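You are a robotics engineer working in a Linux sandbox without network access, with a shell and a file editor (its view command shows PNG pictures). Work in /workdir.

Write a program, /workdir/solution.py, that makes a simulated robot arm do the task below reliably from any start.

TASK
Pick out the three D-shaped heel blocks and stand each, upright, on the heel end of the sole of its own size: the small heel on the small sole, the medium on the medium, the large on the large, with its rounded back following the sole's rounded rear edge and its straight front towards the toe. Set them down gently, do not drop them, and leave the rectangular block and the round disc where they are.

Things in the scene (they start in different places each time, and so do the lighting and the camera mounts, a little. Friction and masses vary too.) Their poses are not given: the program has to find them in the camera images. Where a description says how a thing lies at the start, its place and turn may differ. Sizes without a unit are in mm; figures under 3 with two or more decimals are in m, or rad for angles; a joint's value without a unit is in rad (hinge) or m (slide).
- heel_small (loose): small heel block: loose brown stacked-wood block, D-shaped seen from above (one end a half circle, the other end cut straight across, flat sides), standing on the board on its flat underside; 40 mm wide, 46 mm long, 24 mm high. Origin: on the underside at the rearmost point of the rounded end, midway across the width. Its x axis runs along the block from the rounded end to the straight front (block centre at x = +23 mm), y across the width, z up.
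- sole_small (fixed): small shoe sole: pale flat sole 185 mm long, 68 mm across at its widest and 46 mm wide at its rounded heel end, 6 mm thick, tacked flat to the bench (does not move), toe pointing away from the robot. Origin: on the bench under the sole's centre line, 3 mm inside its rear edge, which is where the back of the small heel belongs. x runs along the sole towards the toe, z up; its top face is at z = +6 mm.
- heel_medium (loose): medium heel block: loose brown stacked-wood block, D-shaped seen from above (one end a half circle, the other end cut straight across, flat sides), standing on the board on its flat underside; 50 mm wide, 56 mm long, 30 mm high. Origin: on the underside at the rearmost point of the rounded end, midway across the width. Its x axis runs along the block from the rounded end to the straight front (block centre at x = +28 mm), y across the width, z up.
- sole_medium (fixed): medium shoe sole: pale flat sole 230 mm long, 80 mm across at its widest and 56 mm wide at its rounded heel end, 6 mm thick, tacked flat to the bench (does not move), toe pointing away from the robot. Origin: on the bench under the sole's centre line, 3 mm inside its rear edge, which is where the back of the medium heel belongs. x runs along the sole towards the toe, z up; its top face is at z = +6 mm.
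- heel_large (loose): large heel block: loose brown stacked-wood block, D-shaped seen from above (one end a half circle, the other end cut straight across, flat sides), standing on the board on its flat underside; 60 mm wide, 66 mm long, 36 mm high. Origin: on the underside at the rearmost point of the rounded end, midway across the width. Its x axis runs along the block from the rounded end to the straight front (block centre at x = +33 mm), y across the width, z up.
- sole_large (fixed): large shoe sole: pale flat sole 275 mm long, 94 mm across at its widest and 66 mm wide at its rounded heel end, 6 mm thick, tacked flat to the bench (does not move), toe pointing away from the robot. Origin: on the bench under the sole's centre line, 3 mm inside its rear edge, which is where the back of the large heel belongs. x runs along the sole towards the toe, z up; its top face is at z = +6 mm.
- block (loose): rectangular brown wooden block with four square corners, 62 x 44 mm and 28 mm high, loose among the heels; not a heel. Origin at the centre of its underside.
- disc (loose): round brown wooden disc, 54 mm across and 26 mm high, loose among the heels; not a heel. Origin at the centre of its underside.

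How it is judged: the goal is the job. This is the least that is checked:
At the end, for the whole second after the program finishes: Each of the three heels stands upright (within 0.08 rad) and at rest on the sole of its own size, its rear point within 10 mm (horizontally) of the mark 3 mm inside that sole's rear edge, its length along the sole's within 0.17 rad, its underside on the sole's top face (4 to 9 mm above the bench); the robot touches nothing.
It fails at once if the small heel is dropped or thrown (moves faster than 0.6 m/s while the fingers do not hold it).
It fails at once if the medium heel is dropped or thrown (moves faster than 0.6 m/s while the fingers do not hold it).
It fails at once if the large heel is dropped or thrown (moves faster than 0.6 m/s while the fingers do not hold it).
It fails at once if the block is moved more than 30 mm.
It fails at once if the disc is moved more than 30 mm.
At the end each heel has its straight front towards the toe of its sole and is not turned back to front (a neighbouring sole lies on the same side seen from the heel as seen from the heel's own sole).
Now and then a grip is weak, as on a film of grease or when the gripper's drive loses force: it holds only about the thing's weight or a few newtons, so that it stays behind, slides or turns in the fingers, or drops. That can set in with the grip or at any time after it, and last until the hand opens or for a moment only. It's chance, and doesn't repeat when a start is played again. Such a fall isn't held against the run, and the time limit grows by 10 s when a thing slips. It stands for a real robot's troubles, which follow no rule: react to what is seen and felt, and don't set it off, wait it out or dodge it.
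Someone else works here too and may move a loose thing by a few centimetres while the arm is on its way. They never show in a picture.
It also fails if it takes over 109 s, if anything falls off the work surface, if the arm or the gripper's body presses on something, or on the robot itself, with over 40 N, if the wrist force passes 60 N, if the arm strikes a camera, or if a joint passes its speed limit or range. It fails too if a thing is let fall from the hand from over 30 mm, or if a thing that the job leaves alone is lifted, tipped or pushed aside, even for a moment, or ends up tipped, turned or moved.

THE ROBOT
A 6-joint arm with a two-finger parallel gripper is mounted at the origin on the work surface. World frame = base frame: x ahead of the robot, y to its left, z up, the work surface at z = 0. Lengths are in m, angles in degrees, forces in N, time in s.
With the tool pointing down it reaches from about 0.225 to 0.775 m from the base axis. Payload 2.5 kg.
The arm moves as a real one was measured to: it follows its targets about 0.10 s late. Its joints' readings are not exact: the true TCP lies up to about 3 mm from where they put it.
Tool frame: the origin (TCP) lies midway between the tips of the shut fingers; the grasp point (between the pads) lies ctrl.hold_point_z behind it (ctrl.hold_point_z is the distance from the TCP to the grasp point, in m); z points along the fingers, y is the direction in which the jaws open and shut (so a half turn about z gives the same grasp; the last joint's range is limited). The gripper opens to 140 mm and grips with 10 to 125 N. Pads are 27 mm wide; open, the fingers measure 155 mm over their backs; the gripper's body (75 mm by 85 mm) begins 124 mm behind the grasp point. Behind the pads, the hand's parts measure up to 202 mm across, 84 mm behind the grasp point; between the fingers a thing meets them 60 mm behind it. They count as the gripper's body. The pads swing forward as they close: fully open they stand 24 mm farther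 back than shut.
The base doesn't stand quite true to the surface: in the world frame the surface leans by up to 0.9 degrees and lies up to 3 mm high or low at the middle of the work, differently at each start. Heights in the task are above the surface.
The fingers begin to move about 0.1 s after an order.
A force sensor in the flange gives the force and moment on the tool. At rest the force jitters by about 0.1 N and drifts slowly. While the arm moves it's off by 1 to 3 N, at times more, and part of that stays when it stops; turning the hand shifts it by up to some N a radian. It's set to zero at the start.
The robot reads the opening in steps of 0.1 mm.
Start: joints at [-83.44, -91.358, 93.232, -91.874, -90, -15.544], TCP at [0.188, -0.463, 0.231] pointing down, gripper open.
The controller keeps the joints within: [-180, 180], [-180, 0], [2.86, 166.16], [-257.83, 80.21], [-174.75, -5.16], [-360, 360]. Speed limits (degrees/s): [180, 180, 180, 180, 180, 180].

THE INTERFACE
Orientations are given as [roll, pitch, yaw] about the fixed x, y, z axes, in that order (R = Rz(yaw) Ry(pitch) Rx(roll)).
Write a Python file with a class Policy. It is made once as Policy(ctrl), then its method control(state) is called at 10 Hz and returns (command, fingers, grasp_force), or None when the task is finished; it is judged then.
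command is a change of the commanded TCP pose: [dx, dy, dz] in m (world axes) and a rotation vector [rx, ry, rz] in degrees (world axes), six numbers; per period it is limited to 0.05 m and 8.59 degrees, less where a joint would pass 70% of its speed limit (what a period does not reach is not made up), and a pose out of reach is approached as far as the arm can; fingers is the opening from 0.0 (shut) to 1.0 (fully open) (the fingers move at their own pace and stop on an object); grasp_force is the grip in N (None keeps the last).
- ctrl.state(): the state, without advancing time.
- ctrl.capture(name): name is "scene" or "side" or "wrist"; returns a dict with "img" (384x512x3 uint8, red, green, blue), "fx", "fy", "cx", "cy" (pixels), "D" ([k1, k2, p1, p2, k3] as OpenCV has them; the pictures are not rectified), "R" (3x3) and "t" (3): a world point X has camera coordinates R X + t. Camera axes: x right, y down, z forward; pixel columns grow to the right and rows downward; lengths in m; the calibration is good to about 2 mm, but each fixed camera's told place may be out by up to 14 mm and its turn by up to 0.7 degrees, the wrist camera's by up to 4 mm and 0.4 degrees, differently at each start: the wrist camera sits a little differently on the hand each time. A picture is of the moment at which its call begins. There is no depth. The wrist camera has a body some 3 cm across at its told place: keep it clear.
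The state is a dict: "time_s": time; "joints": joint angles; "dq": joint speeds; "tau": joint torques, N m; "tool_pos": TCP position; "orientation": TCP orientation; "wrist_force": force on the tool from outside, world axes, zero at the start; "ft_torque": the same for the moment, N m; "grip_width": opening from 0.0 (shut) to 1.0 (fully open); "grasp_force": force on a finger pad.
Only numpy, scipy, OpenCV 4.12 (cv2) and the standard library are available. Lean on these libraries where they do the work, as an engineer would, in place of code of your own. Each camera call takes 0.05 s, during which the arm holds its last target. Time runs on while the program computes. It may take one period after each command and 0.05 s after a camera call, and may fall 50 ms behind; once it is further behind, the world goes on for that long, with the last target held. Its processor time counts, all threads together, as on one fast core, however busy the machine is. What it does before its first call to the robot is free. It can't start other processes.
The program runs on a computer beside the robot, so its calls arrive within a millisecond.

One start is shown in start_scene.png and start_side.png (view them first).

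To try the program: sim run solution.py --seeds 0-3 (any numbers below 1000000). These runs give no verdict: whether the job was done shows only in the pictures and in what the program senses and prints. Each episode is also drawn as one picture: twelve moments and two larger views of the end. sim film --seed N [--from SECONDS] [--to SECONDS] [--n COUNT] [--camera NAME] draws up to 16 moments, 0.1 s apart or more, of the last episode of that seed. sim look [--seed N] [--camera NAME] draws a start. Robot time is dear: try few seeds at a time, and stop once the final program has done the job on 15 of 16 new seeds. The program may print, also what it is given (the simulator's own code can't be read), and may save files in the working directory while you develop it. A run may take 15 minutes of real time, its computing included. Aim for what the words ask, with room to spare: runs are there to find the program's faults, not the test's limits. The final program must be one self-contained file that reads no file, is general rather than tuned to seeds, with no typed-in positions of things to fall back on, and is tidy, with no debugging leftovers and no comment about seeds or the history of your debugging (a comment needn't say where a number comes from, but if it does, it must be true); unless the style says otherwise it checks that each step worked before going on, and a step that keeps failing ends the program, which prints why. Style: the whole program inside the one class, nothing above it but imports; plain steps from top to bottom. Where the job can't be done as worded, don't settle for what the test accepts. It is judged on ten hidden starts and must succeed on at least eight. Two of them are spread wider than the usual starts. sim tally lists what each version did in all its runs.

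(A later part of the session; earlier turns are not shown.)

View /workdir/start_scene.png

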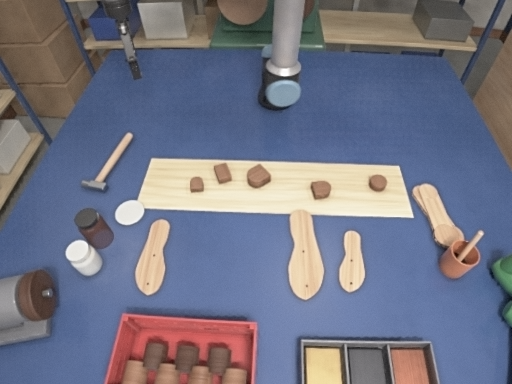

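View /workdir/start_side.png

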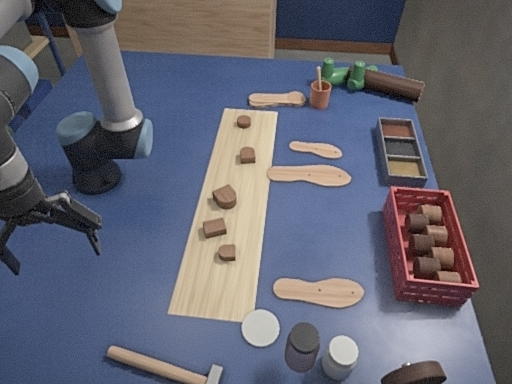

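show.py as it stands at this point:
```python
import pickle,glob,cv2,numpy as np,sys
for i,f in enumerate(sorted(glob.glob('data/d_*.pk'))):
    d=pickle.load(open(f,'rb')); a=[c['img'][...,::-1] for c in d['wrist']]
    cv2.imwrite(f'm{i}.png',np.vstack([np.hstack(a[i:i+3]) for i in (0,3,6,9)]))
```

```bash
cd /workdir; cat > solution.py <<'E'
import cv2
import numpy as np
from scipy.ndimage import maximum_filter
from scipy.optimize import linear_sum_assignment
from scipy.spatial.transform import Rotation


class Policy:
    """Stands three heel blocks on their soles, guided by the wrist camera and the force sensor.

    A pose is [x, y, z, yaw] in m and rad. A block's pose is the centre of its underside. A sole's
    pose is the point on the bench under the place where the centre of its heel belongs.
    """

    SIZES = ("large", "medium", "small")
    # Length, width, height. The three heels go by their size.
    BLOCKS = {"small": (0.046, 0.040, 0.024), "medium": (0.056, 0.050, 0.030),
              "large": (0.066, 0.060, 0.036), "block": (0.062, 0.044, 0.028),
              "disc": (0.054, 0.054, 0.026)}
    # Length, greatest width, width of the heel end.
    SOLES = {"small": (0.185, 0.068, 0.046), "medium": (0.230, 0.080, 0.056),
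             "large": (0.275, 0.094, 0.066)}
    SOLE_THICKNESS = 0.006
    HEEL_INSET = 0.003
    # A sole ahead of its heel end, measured from pictures: share of the length, then the outer
    # and the inner edge as shares of half the greatest width.
    SOLE_PROFILE = np.array([
        [0.35, 0.745, -0.615], [0.40, 0.785, -0.565], [0.45, 0.83, -0.57], [0.50, 0.88, -0.66],
        [0.55, 0.92, -0.755], [0.60, 0.96, -0.85], [0.65, 0.985, -0.935], [0.70, 1.0, -0.985],
        [0.75, 0.97, -0.985], [0.80, 0.89, -0.975], [0.85, 0.78, -0.935], [0.90, 0.62, -0.85],
        [0.95, 0.36, -0.68], [0.98, 0.11, -0.48], [1.0, -0.17, -0.17]])

    MAX_OPENING = 0.140
    FINGER_SWING = 0.024
    FINGER_THICKNESS = 0.008
    PAD_WIDTH = 0.027
    REACH = 0.77
    GRIP_FORCE = 25.0
    TIP_HEIGHT = 0.007      # fingertips above a heel's underside when gripping
    CARRY_HEIGHT = 0.055    # underside of a carried heel above the bench
    TRAVEL_HEIGHT = 0.10    # empty hand above the bench
    INSPECT_HEIGHT = 0.13
    GOOD_FIT = 0.5
    PLACE_TOLERANCE = (0.0035, 0.06)
    TRIES = 5
    TIME_LIMIT = 109.0

    def __init__(self, ctrl):
        cv2.setNumThreads(1)
        self.ctrl = ctrl
        self.block_shapes = {name: self.block_shape(name) for name in self.BLOCKS}
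        self.blocks = {}            # name -> last seen pose
        self.soles = {}             # size -> pose
        self.sole_shapes = {}
        self.plane = np.zeros(3)    # bench height = plane . [x, y, 1]
        self.opening = self.MAX_OPENING
        self.state = None
        self.target = None          # commanded TCP pose: x, y, z, yaw, forward tilt
        self.steps = self.job()

    def control(self, state):
        self.state = state
        try:
            command = next(self.steps)
        except StopIteration:
            return None
        except RuntimeError as reason:
            print(f"Stopped at {state['time_s']:.1f} s: {reason}")
            return None
        return command, self.opening / self.MAX_OPENING, self.GRIP_FORCE

    # ------------------------------------------------------------------ the job

    def job(self):
        self.target = self.hand_pose()
        yield from self.survey()
        for size in sorted(self.SIZES, key=lambda size: -self.soles[size][1]):
            yield from self.inspect_sole(size)
        waiting = list(self.SIZES)
        while waiting:
            size = self.next_heel(waiting)
            yield from self.mount_heel(size)
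            waiting.remove(size)
        for size in sorted(self.SIZES, key=lambda size: abs(self.soles[size][1] - self.target[1])):
            if size != self.last_checked and self.time_left() > 6:
                if not (yield from self.check_heel(size, slack=1.5)):
                    yield from self.mount_heel(size)
        print(f"All three heels are on their soles at {self.state['time_s']:.1f} s")

    def survey(self):
        """Sweep the wrist camera across the bench; find the soles, the blocks and the bench plane."""
        self.opening = 0.0
        views = []
        for sweep, (x, z, tilt) in enumerate(((0.42, 0.27, 0.49), (0.36, 0.24, 0.26))):
            for y in np.linspace(-0.3, 0.3, 4)[::-1 if sweep else 1]:
                yield from self.move([x, y, z, 0.0, tilt], speed=0.5)
                views.append(self.look())
            self.find_soles(views)
            self.blocks = self.find_blocks(views)
            if len(self.soles) == len(self.SOLES) and len(self.blocks) == len(self.BLOCKS):
                break
        missing = [f"{size} sole" for size in self.SIZES if size not in self.soles]
        missing += [f"{size} heel" for size in self.SIZES if size not in self.blocks]
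        if missing:
            raise RuntimeError("cannot find the " + ", ".join(missing))
        self.fit_bench(views)

    def inspect_sole(self, size):
        """Measure a sole with the hand turned as for setting down, so the camera's offset cancels."""
        self.opening = self.MAX_OPENING
        for extra in (0.0, 0.04, 0.08):
            yield from self.move(self.above(self.soles[size], self.INSPECT_HEIGHT + extra), speed=0.5)
            view = self.look()
            pose, score = self.fit(self.sole_shapes[size], self.soles[size], [view], reach=0.012)
            if score > self.GOOD_FIT / 2:
                self.soles[size] = pose
                self.blocks.update(self.find_blocks([view]))
                return view
        raise RuntimeError(f"cannot make out the {size} sole from close by")

    def next_heel(self, waiting):
        """The nearest heel whose place is free of other blocks."""
        def cost(size):
            blocked = self.clearance(size, self.soles[size], self.BLOCKS[size][1] + 0.012) < 0.002
            return blocked + np.linalg.norm(self.blocks[size][:2] - self.target[:2])
        return min(waiting, key=cost)

    def mount_heel(self, size):
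        for _ in range(self.TRIES):
            if not (yield from self.pick(size)):
                continue
            if not (yield from self.place(size)):
                continue
            if (yield from self.check_heel(size)):
                return
        raise RuntimeError(f"the {size} heel is not on its sole after {self.TRIES} tries")

    def pick(self, size):
        """Find the heel again, grip it and lift it. True if it came along."""
        yield from self.relocate(size)
        height = self.BLOCKS[size][2]
        for _ in range(3):
            aimed_at = self.blocks[size]
            grip, self.opening, span = self.plan_grip(size)
            yield from self.move(self.above(grip, max(height + 0.022, 0.05)))
            yield from self.wait_for_fingers()
            self.blocks.update(self.find_blocks([self.look()]))
            shift, turn = self.difference(self.blocks[size], aimed_at)
            if shift < 0.006 and turn < 0.15:
                break
        else:
            print(f"The {size} heel keeps moving")
            return False

        grip, self.opening, span = self.plan_grip(size)
        yield from self.move(self.above(grip, height + 0.015), settle=False)
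        if (yield from self.lower_to(grip[2] + self.TIP_HEIGHT, speed=0.04, force=8.0)):
            if self.target[2] > grip[2] + height - 0.008:
                print(f"The fingers met something on the way down to the {size} heel")
                return False
            yield from self.move(self.target + [0, 0, 0.002, 0, 0])

        approach_opening, self.opening = self.opening, 0.0
        yield from self.wait_for_fingers()
        if abs(self.width() - span) > 0.004:
            print(f"Bad grip on the {size} heel: {self.width() * 1000:.1f} mm between the pads")
            self.opening = max(approach_opening, self.width() + 0.01)
            yield from self.wait_for_fingers()
            return False
        self.span = span
        self.in_hand = self.relative(self.blocks[size], self.target[:4])
        self.see_in_hand(size)
        self.blocks[size] = self.compose(self.target[:4], self.in_hand)

        lift = self.bench(self.target) + self.CARRY_HEIGHT - self.blocks[size][2]
        yield from self.move(self.target + [0, 0, lift, 0, 0], speed=0.15)
        if not self.holding():
            print(f"The {size} heel stayed behind")
        return self.holding()

    def place(self, size):
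        """Carry the heel to its sole, lower it until it touches and let go. False if it was lost."""
        seat = self.soles[size] + [0, 0, self.SOLE_THICKNESS, 0]
        hand = self.hand_for(seat)
        yield from self.move([hand[0], hand[1], hand[2] - seat[2] + self.bench(seat) + self.CARRY_HEIGHT,
                              hand[3], 0.0], speed=0.3, carrying=size)
        if self.holding():
            self.see_in_hand(size)
            hand = self.hand_for(seat)
            room = self.clearance(size, seat, 0.0)
            if room < 0.0:
                print(f"Something lies close to the place of the {size} heel")
            yield from self.move([*(hand + [0, 0, 0.022, 0]), 0.0], speed=0.1, carrying=size)
        if self.holding():
            yield from self.lower_to(hand[2] - 0.007, speed=0.015, force=4.0)
            self.blocks[size] = seat
        placed = self.holding()
        if not placed:
            print(f"The {size} heel slipped out of the fingers")
        self.opening = self.span + 0.016
        yield from self.wait_for_fingers()
        yield from self.rise()
        return placed

    def check_heel(self, size, slack=1.0):
        """Look at heel and sole in one picture. True if the heel sits where it belongs."""
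        yield from self.rise()
        self.opening = self.MAX_OPENING
        yield from self.move(self.above(self.soles[size], self.INSPECT_HEIGHT), speed=0.5)
        yield from self.wait_for_fingers()
        seen = self.find_blocks([self.look()])
        self.blocks.update(seen)
        self.last_checked = size
        if size not in seen:
            print(f"The {size} heel is not seen standing on its sole")
            return False
        shift, turn = self.difference(seen[size], self.soles[size])
        print(f"The {size} heel is {shift * 1000:.1f} mm and {np.degrees(turn):.1f} deg from its place"
              f" at {self.state['time_s']:.1f} s")
        if self.time_left() < 35:
            slack = 2.0
        return shift < slack * self.PLACE_TOLERANCE[0] and turn < slack * self.PLACE_TOLERANCE[1]

    def relocate(self, size):
        """Look for a heel where it was last, from higher up and other sides if it does not show."""
        yield from self.rise()
        self.opening = self.BLOCKS[size][1] + 0.03
        for height, turn in ((self.TRAVEL_HEIGHT, 0.0), (0.16, 0.8), (0.24, -0.8)):
            spot = self.compose(self.blocks[size] + [0, 0, 0, turn], [-0.05, 0, 0, 0])
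            yield from self.move(self.above(spot, height), speed=0.5)
            seen = self.find_blocks([self.look()])
            self.blocks.update(seen)
            if size in seen:
                return
        raise RuntimeError(f"the {size} heel is not to be seen standing anywhere near its last place")

    def see_in_hand(self, size):
        """Update where the held heel sits in the fingers."""
        view = self.look(mask_hand=False)
        hand = self.hand_pose()[:4]
        pose, score = self.fit(self.block_shapes[size], self.compose(hand, self.in_hand), [view], reach=0.01)
        if score > self.GOOD_FIT:
            self.in_hand = self.relative(pose, hand)

    # ------------------------------------------------------------------ grip planning

    def plan_grip(self, size):
        """Choose a grip that leaves the neighbours alone: its pose, the opening, the width held.

        Across the flat sides is preferred; from front to back serves when a side is crowded.
        """
        length, width, _ = self.BLOCKS[size]
        options = []
        for turn, span, offset in ((0.0, width, 0.003), (np.pi / 2, length, 0.0)):
            grip = self.compose(self.blocks[size], [offset, 0, 0, turn])
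            for play in (0.015, 0.012, 0.009, 0.006):
                room = self.clearance(size, grip, span + 2 * play)
                options.append((min(room, play) - (0.006 if turn else 0.0), grip, span + 2 * play, span))
        _, grip, opening, span = max(options, key=lambda option: option[0])
        fingers = self.transform(grip, self.finger_outline(opening))
        if any(self.on_sole(point) for point in fingers):
            grip[2] = self.bench(grip) + self.SOLE_THICKNESS
        return grip, opening, span

    def finger_outline(self, opening):
        """Points covering the strip that the two fingers span, in the hand's frame."""
        half = opening / 2 + self.FINGER_THICKNESS
        along, across = np.meshgrid(np.linspace(-0.5, 0.5, 4) * self.PAD_WIDTH, np.linspace(-half, half, 9))
        return np.column_stack([along.ravel(), across.ravel()])

    def clearance(self, size, grip, opening):
        """Least distance from the fingers to any block but the named heel; negative if they overlap."""
        fingers = self.transform(grip, self.finger_outline(opening))
        return min(-self.depth_inside(self.block_shapes[name], pose, point)
                   for name, pose in self.blocks.items() if name != size for point in fingers)

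    def hand_for(self, seat):
        """The hand pose that puts the held heel at the given pose."""
        return self.compose(seat, self.relative(np.zeros(4), self.in_hand))

    # ------------------------------------------------------------------ motion

    def move(self, goal, speed=0.3, settle=True, carrying=None):
        """Smooth straight move. With `carrying`, it stops as soon as that heel leaves the fingers."""
        goal = np.array(goal, float)
        goal[3] = self.wrap(goal[3])
        if abs(goal[3] - self.target[3]) > 1.5 * np.pi:
            goal[3] += 2 * np.pi * np.sign(self.target[3])
        for _ in range(3):
            start = self.target
            distance, turn = np.linalg.norm(goal[:3] - start[:3]), np.linalg.norm(goal[3:] - start[3:])
            cruise = max(distance / speed, turn / 1.4) * 10
            count = int(np.ceil(cruise + min(3.0, 1 + 2 * cruise)))
            pace = np.minimum(np.minimum(np.arange(count), np.arange(count)[::-1]) + 1, 4)
            for share in np.cumsum(pace) / pace.sum():
                yield self.step_to(start + share * (goal - start))
                if carrying and not self.holding():
                    return
                if carrying:
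                    self.blocks[carrying] = self.compose(self.hand_pose()[:4], self.in_hand)
            if not settle:
                return
            yield from self.wait_for_arm()
            error = self.hand_pose() - goal
            if np.linalg.norm(error[:3]) < 0.002 and np.abs(error[3:]).max() < 0.01:
                return
            self.target = self.hand_pose()
        raise RuntimeError(f"the arm cannot reach {np.round(goal[:3], 3)}")

    def lower_to(self, z, speed, force):
        """Go straight down to z. Stops and returns True if the hand is pushed up by `force` first."""
        yield from self.wait_for_arm()
        zero = self.state["wrist_force"][2]
        idle = 0
        while idle < 3:
            step = min(speed / 10, self.target[2] - z)
            idle += step < 1e-6
            yield self.step_to(self.target - [0, 0, step, 0, 0])
            if self.state["wrist_force"][2] - zero > force:
                yield self.step_to(np.r_[self.target[:2], self.state["tool_pos"][2], self.target[3:]])
                return True
        return False

    def rise(self):
        z = self.bench(self.target) + self.CARRY_HEIGHT + 0.01
        if self.target[2] < z:
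            yield from self.move(np.r_[self.target[:2], z, self.target[3:]], speed=0.2, settle=False)

    def step_to(self, pose):
        turn = self.rotation(pose) * self.rotation(self.target).inv()
        command = np.r_[pose[:3] - self.target[:3], turn.as_rotvec(degrees=True)]
        self.target = pose
        return command

    def wait_for_arm(self):
        for _ in range(10):
            if np.abs(self.state["dq"]).max() < 1.0 and np.linalg.norm(self.hand_pose() - self.target) < 0.001:
                return
            yield np.zeros(6)

    def wait_for_fingers(self):
        """Wait until the fingers are at the ordered opening or have stopped on something."""
        for count in range(30):
            before = self.width()
            if abs(before - self.opening) < 0.002:
                return
            yield np.zeros(6)
            if count >= 3 and abs(self.width() - before) < 0.0003:
                return

    def above(self, pose, height):
        """Hand pose pointing down, `height` over a pose, drawn in if that is out of reach."""
        xy = pose[:2] * min(1.0, self.REACH / np.linalg.norm(pose[:2]))
        return np.r_[xy, pose[2] + height, pose[3], 0.0]

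    def hand_pose(self):
        _, pitch, yaw = np.radians(self.state["orientation"])
        if self.target is not None:
            yaw = self.target[3] + self.wrap(yaw - self.target[3])
        return np.r_[self.state["tool_pos"], yaw, -pitch]

    def width(self):
        return self.state["grip_width"] * self.MAX_OPENING

    def holding(self):
        return self.width() > self.span - 0.006

    def time_left(self):
        return self.TIME_LIMIT - self.state["time_s"]

    # ------------------------------------------------------------------ vision

    def look(self, mask_hand=True):
        """A wrist picture with two colour maps: "red" picks out blocks, "warm" picks out soles."""
        view = dict(self.ctrl.capture("wrist"))
        view["eye"] = -view["R"].T @ view["t"]
        red, green, blue = cv2.split(cv2.GaussianBlur(view["img"].astype(np.float32), (0, 0), 0.8))
        view["red"] = (red - green - 0.6 * (green - blue) - 0.3 * np.maximum(blue - green, 0)) / (green + 15)
        view["warm"] = (red - blue) / 255
        if mask_hand:
            hidden = self.hand_mask(view)
            view["red"][hidden] = view["warm"][hidden] = np.nan
        return view

    def hand_mask(self, view):
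        """The pixels that the gripper covers at its present opening."""
        half = self.width() / 2
        tip = -self.FINGER_SWING * self.state["grip_width"] ** 2
        # Sections through one finger: distance along the tool, half depth, inner and outer face.
        sections = [(tip, 0.014, half, half + 0.008), (tip - 0.065, 0.015, half, half + 0.016),
                    (tip - 0.070, 0.020, half - 0.004, half + 0.036), (-0.14, 0.022, 0.0, 0.07),
                    (-0.145, 0.038, 0.0, 0.07), (-0.19, 0.038, 0.0, 0.07)]
        turn = Rotation.from_euler("xyz", self.state["orientation"], degrees=True)
        mask = np.zeros(view["img"].shape[:2], np.uint8)
        for side in (-1, 1):
            for pair in zip(sections, sections[1:]):
                corners = [[x, side * y, z] for z, depth, *faces in pair for x in (-depth, depth) for y in faces]
                pixels = self.project(view, turn.apply(corners) + self.state["tool_pos"])
                cv2.fillConvexPoly(mask, cv2.convexHull(pixels.astype(np.int32)), 1)
        return cv2.dilate(mask, np.ones((11, 11))) > 0

    def project(self, view, points):
        camera = points @ view["R"].T + view["t"]
        flat = camera[..., :2] / camera[..., 2:]
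        radius2 = np.minimum((flat ** 2).sum(-1, keepdims=True), 2.0)
        flat = flat * (1 + view["D"][0] * radius2 + view["D"][1] * radius2 ** 2)
        return (flat * [view["fx"], view["fy"]] + [view["cx"], view["cy"]]).astype(np.float32)

    def sample(self, view, colour, points):
        """A colour map's values at a 2-D array of world points; NaN where they cannot be seen."""
        return cv2.remap(view[colour], self.project(view, points), None, cv2.INTER_LINEAR, borderValue=np.nan)

    def top_view(self, views, colour, height, cell):
        """The pictures merged into a map of the bench ahead; also each cell's world position."""
        x, y = np.meshgrid(np.arange(0.2, 1.0, cell), np.arange(-0.6, 0.6, cell), indexing="ij")
        grid = np.dstack([x, y, self.bench([x, y]) + height])
        layers = np.ma.masked_invalid([self.sample(view, colour, grid) for view in views])
        return layers.mean(axis=0).astype(np.float32), grid

    def find_soles(self, views):
        """Match each sole's outline, left or right foot, to where pale wood borders the blue bench."""
        cell = 0.004
        warm, grid = self.top_view(views, "warm", self.SOLE_THICKNESS, cell)
        pale = np.clip(warm.filled(0.0) / 0.08, -1, 1)
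        for size in self.SIZES:
            matches = []
            for side in (1, -1):
                shape = self.sole_shape(size, side)
                for yaw in np.radians(np.arange(-48, 49, 6)):
                    outline = self.transform([0, 0, 0, yaw], shape["points"]) / cell
                    corner = np.floor(outline.min(0)).astype(int) - 4
                    inside = np.zeros(np.ceil(outline.max(0)).astype(int) - corner + 5, np.uint8)
                    cv2.fillPoly(inside, [np.round((outline - corner)[:, ::-1]).astype(np.int32)], 1)
                    rim = inside - cv2.erode(inside, np.ones((5, 5)))
                    moat = cv2.dilate(inside, np.ones((5, 5))) - inside
                    template = np.float32(rim / rim.sum() - moat / moat.sum())
                    match = cv2.matchTemplate(pale, template, cv2.TM_CCORR)
                    peaks = np.argwhere((match == maximum_filter(match, 15)) & (match > 0.4))
                    for row, column in peaks:
                        x, y, _ = grid[row - corner[0], column - corner[1]]
                        if np.hypot(x, y) < self.REACH + 0.03:
                            matches.append((match[row, column], shape, [x, y, self.bench([x, y]), yaw]))
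            matches.sort(key=lambda match: -match[0])
            fits = [(*self.fit(shape, pose, views, reach=0.01), shape) for _, shape, pose in matches[:30]]
            if fits:
                pose, score, shape = max(fits, key=lambda fit: fit[1])
                if score > self.GOOD_FIT / 2:
                    self.soles[size], self.sole_shapes[size] = pose, shape

    def find_blocks(self, views):
        """Name the brown patches in the pictures by the outline that fits. Returns name -> pose."""
        red, grid = self.top_view(views, "red", 0.022, 0.004)
        level = np.maximum(red.filled(-1.0), np.ma.median(red[red > -0.1]))
        bump = cv2.blur(cv2.morphologyEx(level, cv2.MORPH_TOPHAT, np.ones((25, 25))), (7, 7))
        bump = cv2.GaussianBlur(bump, (0, 0), 2.0)
        within_reach = np.hypot(grid[..., 0], grid[..., 1]) < self.REACH
        peaks = (bump == maximum_filter(bump, 9)) & (bump > 0.025) & (level < 0.3) & within_reach
        spots = grid[peaks][np.argsort(-bump[peaks])][:12]

        names = list(self.BLOCKS)
        scores, poses = np.zeros((len(spots), len(names))), {}
        for i, spot in enumerate(spots):
            floor = self.bench(spot) + self.SOLE_THICKNESS * self.on_sole(spot)
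            facing = sorted(views, key=lambda view: np.linalg.norm(view["eye"] - spot))[:3]
            for j, name in enumerate(names):
                shape = self.block_shapes[name]
                poses[i, j], scores[i, j] = max(
                    (self.fit(shape, [*spot[:2], floor, yaw], facing, reach=0.012) for yaw in shape["yaws"]),
                    key=lambda fit: fit[1])
                if j == 0 and scores[i, j] < 0.05:
                    break
        return {names[j]: poses[i, j] for i, j in zip(*linear_sum_assignment(-scores ** 2))
                if scores[i, j] > max(self.GOOD_FIT, 0.9 * scores[i].max())}

    def fit_bench(self, views):
        """Triangulate every thing's height and lay a plane through them."""
        things = [(self.block_shapes[name], pose) for name, pose in self.blocks.items()]
        things += [(self.sole_shapes[size], pose) for size, pose in self.soles.items()]
        points = np.array([self.fit(shape, pose, views, reach=0.008, free_z=True)[0] for shape, pose in things])
        rows = np.column_stack([points[:, :2], np.ones(len(points))])
        self.plane = self.robust_solve(rows, points[:, 2], np.ones(len(points)), 0.002, [0.15, 0.15, 0.0])
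        for pose in (*self.blocks.values(), *self.soles.values()):
            pose[2] = self.bench(pose)

    def fit(self, shape, pose, views, reach, free_z=False):
        """Pull an upright shape's silhouette onto the colour edges within `reach` of it.

        Returns the pose and the share of the silhouette that lies on a clear edge.
        """
        pose, step = np.array(pose, float), 0.001
        for reach in (reach, reach * 0.7, 0.005, 0.004, 0.004):
            rim = self.transform(pose, shape["points"])
            normals = self.transform([0, 0, 0, pose[3]], shape["normals"])
            lever = (rim[:, 0] - pose[0]) * normals[:, 1] - (rim[:, 1] - pose[1]) * normals[:, 0]
            offsets = np.arange(-round(reach / step) - 2, round(reach / step) + 3) * step
            rays = rim[:, None] + offsets[:, None] * normals[:, None]
            rows, profiles = [], []
            for view in views:
                # The silhouette is the top edge where a side faces away, else the bottom edge.
                away = ((rim - view["eye"][:2]) * normals).sum(1)
                z = pose[2] + shape["height"] * (away > 0)
                points = np.dstack([rays, np.broadcast_to(z[:, None], rays.shape[:2])])
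                profiles.append(self.sample(view, shape["colour"], points))
                rows.append(np.column_stack([normals, away / (view["eye"][2] - z), lever, np.ones(len(z))]))
            rows, profiles = np.vstack(rows), np.vstack(profiles)
            seen = ~np.isnan(profiles).any(1)
            if seen.sum() < 0.5 * len(rim):
                return pose, 0.0
            rows, profiles = rows[seen], profiles[seen]

            fall = profiles[:, :-4] - profiles[:, 4:]
            strength = fall.max(1)
            peak = np.maximum(fall - 0.6 * strength[:, None], 0) + 1e-9
            peak *= np.abs(np.arange(fall.shape[1]) - fall.argmax(1)[:, None]) <= 3
            edge = peak @ offsets[2:-2] / peak.sum(1)
            clear = np.clip(strength / shape["contrast"], 0, 1) ** 2
            # Unknowns: x, y, z, yaw, and an even swelling of the outline by blur.
            damping = [0.1, 0.1, 0.05 if free_z else 1e3, 0.003, 0.1 if free_z else 5.0]
            change = self.robust_solve(rows, edge, clear, reach / 3, damping)
            pose += change[:4]
        miss = edge - rows[:, :4] @ change[:4]
        return pose, (clear * np.exp(-(miss / 0.002) ** 2)).sum() / max(len(miss), 0.8 * len(rim))

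    @staticmethod
    def robust_solve(rows, values, weights, scale, damping):
        """Damped least squares that discounts residuals beyond `scale`."""
        solution = np.zeros(rows.shape[1])
        for widen in (3.0, 1.5, 1.0):
            weighted = rows.T * (weights / (1 + ((values - rows @ solution) / (scale * widen)) ** 2))
            solution = np.linalg.solve(weighted @ rows + np.diag(np.square(damping)), weighted @ values)
        return solution

    # ------------------------------------------------------------------ shapes and geometry

    def block_shape(self, name):
        length, width, height = self.BLOCKS[name]
        front = [[length / 2, -width / 2], [length / 2, width / 2]]
        if name == "disc":
            corners, yaws = self.arc(0.0, width / 2, 0, 2 * np.pi)[:-1], [0.0]
        elif name == "block":
            corners, yaws = np.vstack([front, np.negative(front)]), np.arange(4) * np.pi / 4
        else:
            back = self.arc((width - length) / 2, width / 2, np.pi / 2, 3 * np.pi / 2)
            corners, yaws = np.vstack([front, back]), np.arange(6) * np.pi / 3
        return dict(self.outline(corners, 48), height=height, yaws=yaws, colour="red", contrast=0.04)

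    def sole_shape(self, size, side):
        length, width, heel_width = self.SOLES[size]
        radius = heel_width / 2
        along, outer, inner = (self.SOLE_PROFILE * [length, width / 2, width / 2]).T
        corners = np.vstack([
            self.arc(radius, radius, np.pi / 2, 3 * np.pi / 2), [[0.27 * length, -radius]],
            np.column_stack([along, inner]), np.column_stack([along, outer])[-2::-1], [[0.29 * length, radius]]])
        corners = (corners - [self.HEEL_INSET + self.BLOCKS[size][0] / 2, 0]) * [1, side]
        return dict(self.outline(corners[::side], 120), height=self.SOLE_THICKNESS, colour="warm", contrast=0.1)

    @staticmethod
    def arc(centre_x, radius, start, stop):
        angles = np.linspace(start, stop, 33)
        return np.column_stack([centre_x + radius * np.cos(angles), radius * np.sin(angles)])

    @staticmethod
    def outline(corners, count):
        """Evenly spaced points and outward normals along an anticlockwise polygon."""
        sides = np.roll(corners, -1, axis=0) - corners
        lengths = np.linalg.norm(sides, axis=1)
        ends = np.cumsum(lengths)
        stations = (np.arange(count) + 0.5) * ends[-1] / count
        index = np.searchsorted(ends, stations)
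        tangents = sides[index] / lengths[index, None]
        points = corners[index] + tangents * (stations - ends[index] + lengths[index])[:, None]
        return {"points": points, "normals": tangents[:, ::-1] * [1, -1]}

    def depth_inside(self, shape, pose, point):
        """How far a point lies inside a shape's outline; negative outside."""
        polygon = np.float32(self.transform(pose, shape["points"]))
        return cv2.pointPolygonTest(polygon, (float(point[0]), float(point[1])), True)

    def on_sole(self, point):
        return any(self.depth_inside(self.sole_shapes[size], pose, point) > 0 for size, pose in self.soles.items())

    def bench(self, point):
        return self.plane[0] * point[0] + self.plane[1] * point[1] + self.plane[2]

    @staticmethod
    def transform(pose, points):
        cos, sin = np.cos(pose[3]), np.sin(pose[3])
        return np.asarray(points) @ np.array([[cos, sin], [-sin, cos]]) + pose[:2]

    def compose(self, frame, local):
        return np.r_[self.transform(frame, local[:2]), frame[2] + local[2], frame[3] + local[3]]

    def relative(self, pose, frame):
        offset = self.transform([0, 0, 0, -frame[3]], pose[:2] - frame[:2])
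        return np.r_[offset, pose[2] - frame[2], self.wrap(pose[3] - frame[3])]

    def difference(self, pose, other):
        """Horizontal distance and angle between two poses."""
        return np.linalg.norm(pose[:2] - other[:2]), abs(self.wrap(pose[3] - other[3]))

    @staticmethod
    def wrap(angle):
        return (angle + np.pi) % (2 * np.pi) - np.pi

    @staticmethod
    def rotation(hand):
        return Rotation.from_euler("xyz", [np.pi, -hand[4], hand[3]])
E
cat > off.py <<'E'
import pickle,glob,cv2,numpy as np,sys,time
from solution import Policy
np.set_printoptions(precision=1,suppress=True,linewidth=200)
class C:
    def capture(s,n): return s.c
def mk(p,c,**k):
    p.ctrl.c=c; p.state=c['st']; return p.look(**k)
def draw(p,v,things):
    im=cv2.resize(v['img'][...,::-1],None,fx=2,fy=2,interpolation=cv2.INTER_CUBIC)
    m=cv2.resize(np.isnan(v['red']).astype(np.uint8),None,fx=2,fy=2)
    cv2.drawContours(im,cv2.findContours(m,1,1)[0],-1,(255,0,255))
    for n,sh,pose in things:
        rim=p.transform(pose,sh['points']); N=p.transform([0,0,0,pose[3]],sh['normals'])
        z=pose[2]+sh['height']*(((rim-v['eye'][:2])*N).sum(1)>0)
        u=p.project(v,np.c_[rim,z])*2+.5
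        for a in u: cv2.circle(im,(int(round(a[0])),int(round(a[1]))),1,(0,255,0),-1)
        cv2.putText(im,n,tuple(int(a) for a in u.mean(0)),0,.5,(255,255,255))
    return im
def allth(p,b): return [(n,p.block_shapes[n],q) for n,q in b.items()]+[(n,p.sole_shapes[n],q) for n,q in p.soles.items()]
U=np.array([1e3,1e3,1e3,57.3])
if __name__=='__main__':
  ims=[]
  for f in sorted(glob.glob('data/d_*.pk')):
    d=pickle.load(open(f,'rb')); p=Policy(C()); V=[mk(p,c) for c in d['wrist']]
    t=time.time(); p.find_soles(V[:4]); t1=time.time(); p.blocks=p.find_blocks(V[:4]); t2=time.time()
    print(f,'t %.2f %.2f'%(t1-t,t2-t1))
    p.fit_bench(V[:4]); print('plane',p.plane*1e3)
    for n,sh,q in allth(p,p.blocks):
        a,s=p.fit(sh,q,V[:4],.008,True); b,s2=p.fit(sh,q,V[4:9] if sh['colour']=='red' else V[9:],.012,True)
        print('  %-7s'%n,q*U,'%.2f'%s,a*U,'%.2f'%s2,b*U)
    for v in V[4:9]:
        t=time.time(); b=p.find_blocks([v]); print('    %.2f'%(time.time()-t),{n:(q-p.blocks[n])[[0,1,3]]*U[[0,1,3]] if n in p.blocks else q for n,q in b.items()})
    ims.append(draw(p,V[2],allth(p,p.blocks)))
  cv2.imwrite('m.png',np.vstack([np.hstack(ims[i:i+2]) for i in (0,2,4)]))
E
OMP_NUM_THREADS=1 python3 off.py
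```

View /workdir/m.png

```text
data/d_352061.pk t 0.73 0.57
plane [-5.1  0.8  4.3]
  large   [457.6 265.2   2.2 184.7] 0.61 [457.6 265.1   1.6 184.3] 0.64 [456.4 262.6   0.1 184.6]
  medium  [606.7  99.3   1.3 330.1] 0.59 [606.4  99.    3.3 330.6] 0.80 [604.7  97.3   1.5 330.1]
  block   [ 424.  -334.2    1.8   11.9] 0.64 [ 424.2 -333.6    5.8   13.6] 0.59 [ 423.  -335.5    0.7   12.6]
  large   [ 624.  -173.3    1.    -1.3] 0.75 [ 625.  -173.9   -1.9   -1.3] 0.90 [ 626.8 -173.7   -0.6   -1.5]
  medium  [580.4 -40.    1.3  -8. ] 0.69 [580.4 -40.   -0.3  -8. ] 0.75 [581.1 -40.1   0.5  -8.2]
  small   [607.6 298.7   1.4 -10.9] 0.81 [606.6 298.1   2.1 -11.1] 0.84 [607.  298.2   0.2 -11.1]
    0.17 {'block': array([ 19.4, 595.2,  82.8]), 'small': array([0.6, 0.3, 0. , 1.3])}
    0.17 {'large': array([-1. , -3.3, -0.2]), 'disc': array([ 0.6,  0.1,  0. , -0.2]), 'small': array([0.4, 0.4, 0. , 3.1])}
    0.14 {'block': array([ 34.1, 589.6,  -5.4]), 'medium': array([-126.6, -306.8,  -76.5]), 'disc': array([ 0.6,  0.1,  0. , -0.2]), 'small': array([ 0.6, -0.2,  0. ,  2.2])}
    0.17 {'medium': array([-182.4, -424.2,  -47.3]), 'disc': array([ 0.5, -0.2,  0. , -1. ]), 'large': array([ 126.5, -309.9, -191.9])}
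    0.18 {'disc': array([ 0.5, -0.2,  0. , -1.2]), 'block': array([-0.2, -0.9,  0.3])}
data/d_390944.pk t 1.00 0.99
plane [-6.6 11.7  2.5]
  large   [ 554.8 -119.6   -2.6  118.3] 0.50 [ 553.9 -119.7   -1.2  118.2] 0.68 [ 555.5 -121.7   -0.7  117.2]
  small   [494.9 375.6   3.6 214.4] 0.43 [494.5 373.5   4.9 215.9] 0.65 [494.5 374.1  -1.1 214.8]
  medium  [430.   35.2   0.1 213.4] 0.56 [432.7  36.6   1.9 218.4] 0.54 [432.2  34.8   1.5 217. ]
  block   [ 465.8 -289.7   -3.9   27.9] 0.53 [ 466.9 -290.3   -4.8   26.8] 0.68 [ 467.6 -292.3   -0.3   28.6]
  large   [515.2 287.1   2.5  -0.7] 0.56 [514.7 286.8   1.1  -0.8] 0.66 [515.9 286.8   0.3  -0.9]
  medium  [ 656.  -176.1   -3.9   -2.7] 0.69 [ 658.8 -177.5   -4.7   -2.5] 0.85 [ 660.8 -177.5   -2.3   -2.8]
  small   [534.9  75.7  -0.1   9.1] 0.50 [535.3  76.1  -0.9   9. ] 0.62 [535.9  76.7  -0.7   8.4]
    0.36 {'small': array([-1.6, -2.9,  0.9]), 'medium': array([-10.8, 152.3,   2. ]), 'large': array([-77.7, 596.7, 164.5])}
    0.28 {'disc': array([ 0.4,  0.2,  0. , -0.9]), 'small': array([ -61.7, -339.6,   51.4])}
    0.16 {'large': array([-1.2, -3.6, -1.9]), 'disc': array([ 0.4,  0.2,  0. , -1.2]), 'medium': array([ 1.5, -0. ,  4.5])}
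    0.11 {'large': array([ 1.1, -2.3, -1.7]), 'medium': array([4.3, 0.7, 4.4]), 'block': array([-0.2, -5. ,  0.7])}
    0.08 {'large': array([ 3.2, -0.5, -0.9]), 'block': array([ 2.7, -2.3,  0.4])}
data/d_391753.pk t 0.60 0.74
plane [-12.2  10.1  10.9]
  disc    [ 481.5 -274.1    2.2  -40.6] 0.52 [ 481.  -273.6    2.   -40.3] 0.65 [ 484.1 -275.6    5.4  -44.5]
  block   [ 426.9 -144.8    4.2  169.1] 0.78 [ 426.2 -143.8    6.7  168. ] 0.63 [ 428.8 -146.5    6.6  168.6]
  large   [648.4 -13.5   2.8   7.1] 0.69 [647.2 -13.1   1.8   7. ] 0.79 [648.4 -13.4   3.    6.9]
  medium  [515.1 267.4   7.3  -4.3] 0.53 [510.9 266.4   7.9  -4.8] 0.65 [512.9 266.4   6.7  -4.7]
  small   [ 648.3 -319.7   -0.3   -3.5] 0.77 [ 648.8 -320.3   -0.9   -3.4] 0.91 [ 651.7 -320.1    2.    -3.8]
    0.22 {'medium': array([0.6, 0.1, 0. , 5.2]), 'small': array([ 0.4,  0.4,  0. , -0.6])}
    0.20 {'small': array([ 0.4,  0.4,  0. , -0.5]), 'medium': array([0.6, 0.1, 0. , 4.5])}
    0.20 {'small': array([ 0.4, -0.2,  0. ,  1.4]), 'medium': array([0.6, 0.1, 0. , 4.5]), 'large': array([ 0.5, -0.1,  0. ,  5. ])}
    0.17 {'medium': array([0.6, 0.1, 0. , 4.5]), 'disc': array([ 1.2, -2.9, -0.5]), 'block': array([ 1.1, -1.6, -0.5]), 'large': array([ 0.5, -0.1,  0. ,  5. ])}
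    0.13 {'large': array([ 0.5, -0.1,  0. ,  5. ]), 'block': array([ 2.8, -0.7, -0.4]), 'disc': array([ 4. , -1.5, 22.3])}
data/d_398887.pk t 0.82 0.82
plane [ 0.6 17.4  1.9]
  small   [492.9  83.7   3.7 172. ] 0.48 [493.5  83.5   4.8 170. ] 0.54 [493.4  81.4   0.5 169.7]
  large   [667.8  29.    2.9  -7.5] 0.62 [666.4  29.1   2.1  -7.6] 0.75 [667.5  29.1   0.7  -7.7]
  medium  [645.6 166.8   5.2 -11.5] 0.64 [641.9 165.5   6.5 -11.7] 0.80 [641.8 165.9   2.5 -11.6]
  small   [ 500.6 -163.5   -0.6   -8.1] 0.38 [ 501.2 -164.6   -2.2   -7.8] 0.61 [ 503.4 -165.3   -2.2   -7.4]
    0.11 {'large': array([0.6, 0.2, 0. , 1.9]), 'small': array([ -6.4,  -3.3, -93.1])}
    0.12 {'medium': array([ 0.6, -0. ,  0. , -0.5]), 'large': array([0.6, 0.2, 0. , 1.9]), 'small': array([-1. , -1.1, -1.7])}
    0.18 {'large': array([0.6, 0.2, 0. , 1.9]), 'medium': array([ 0.6, -0. ,  0. ,  5.7]), 'small': array([ 2.1, -3. , -1.2])}
    0.15 {'medium': array([ 0.6, -0. ,  0. , -0.5]), 'disc': array([ 0.5, -0.3, -0. , -1. ]), 'block': array([ 0.4, -0.2, -0. , -0.2]), 'small': array([ 4.4, -4.7, -1.9])}
    0.17 {'medium': array([ 0.6, -0. ,  0. ,  5.7]), 'disc': array([ 0.5, -0.3, -0. , -0.5]), 'small': array([ -86.4, -275.9,   86.5])}
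data/d_402959.pk t 0.72 0.75
plane [ 7.1 15.4 -3.2]
  small   [449.3 114.7   1.8 159.2] 0.53 [449.7 114.3   5.9 158.5] 0.30 [444.5 113.8   0.4 158. ]
  block   [412.9 214.8   3.    6.1] 0.57 [413.3 215.1   0.9   4.4] 0.56 [412.6 213.7   0.1   2. ]
  large   [ 528.1 -304.9   -4.1   -9.4] 0.59 [ 531.3 -307.1   -5.2   -9.5] 0.74 [ 534.1 -306.2   -2.2   -9.6]
  medium  [606.  113.2   2.8 -11.1] 0.61 [604.8 113.    2.9 -11.3] 0.67 [604.6 113.9   2.9 -11.5]
  small   [640.8 214.6   4.7 -10.7] 0.63 [637.2 213.2   6.2 -11.1] 0.68 [636.7 214.5   3.4 -11. ]
    0.20 {'medium': array([0.5, 0.3, 0. , 4.1]), 'block': array([ -4.4,  -1.2, 176.4]), 'small': array([-4.8,  0.1, -1. ]), 'large': array([0.5, 0.5, 0. , 4.9])}
    0.22 {'medium': array([0.5, 0.3, 0. , 4.1]), 'block': array([-1.2, -1.1, -4.5]), 'small': array([ 15.1, -10.3,  -2.1]), 'disc': array([0.6, 0.1, 0. , 0.8])}
    0.29 {'large': array([ 0.5, -0.1, -0. ,  1. ]), 'small': array([ 18.1, -10.4,  -0.5])}
    0.25 {'large': array([ 0.5, -0.1, -0. ,  1. ]), 'disc': array([ 0.4, -0.3, -0. , -0.9]), 'small': array([21.5, -6. , 91.3])}
    0.18 {'disc': array([ 0.4, -0.3, -0. , -0.6]), 'large': array([ 0.6, -0.1, -0. ,  1. ])}
data/d_414262.pk t 0.82 0.80
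plane [ 0.7 11.5  1. ]
  disc    [ 479.9 -117.4   -0.   -50.2] 0.51 [ 479.5 -117.3   -4.2  -41.9] 0.59 [ 483.3 -119.9   -0.9  -51.2]
  medium  [554.   19.9   1.6 175.4] 0.50 [554.2  20.8   2.  176. ] 0.67 [555.3  16.9   1.2 175.8]
  large   [ 402.2 -223.    -1.3  256.4] 0.60 [ 402.1 -222.9   -1.2  256.6] 0.70 [ 404.4 -225.    -1.   254.7]
  large   [538.9 144.1   3.   -1.1] 0.47 [535.5 143.3   5.5  -1. ] 0.76 [536.2 143.1   2.6  -1.2]
  medium  [ 651.3 -275.5   -1.7   -8.6] 0.72 [ 652.4 -276.2   -1.6   -8.6] 0.79 [ 653.3 -276.3    1.1   -8.9]
  small   [591.5 -87.6   0.4   0.6] 0.67 [591.7 -87.6  -0.6   0.6] 0.78 [593.6 -88.3   2.    0.6]
    0.17 {'block': array([0.5, 0.3, 0. , 2.7]), 'large': array([ 76.5, 697.2,  27. ])}
    0.14 {'medium': array([-0.8, -2.5, -0.3]), 'small': array([0.5, 0.3, 0. , 1.1])}
    0.17 {'disc': array([ 1.1, -1.3,  1.4]), 'medium': array([ 1.4, -3.6, -0.2]), 'small': array([0.4, 0.3, 0. , 5.7])}
    0.14 {'disc': array([ 3.8, -2.9, 26.2]), 'medium': array([ 3.3, -2.8,  0.8]), 'block': array([ 0.6, -0.1,  0. ,  0. ])}
    0.09 {'block': array([ 0.4, -0.2, -0. ,  1.3]), 'disc': array([  6.5,  -2.4, -20.6]), 'medium': array([  42.4, -113.8, -173. ])}
```

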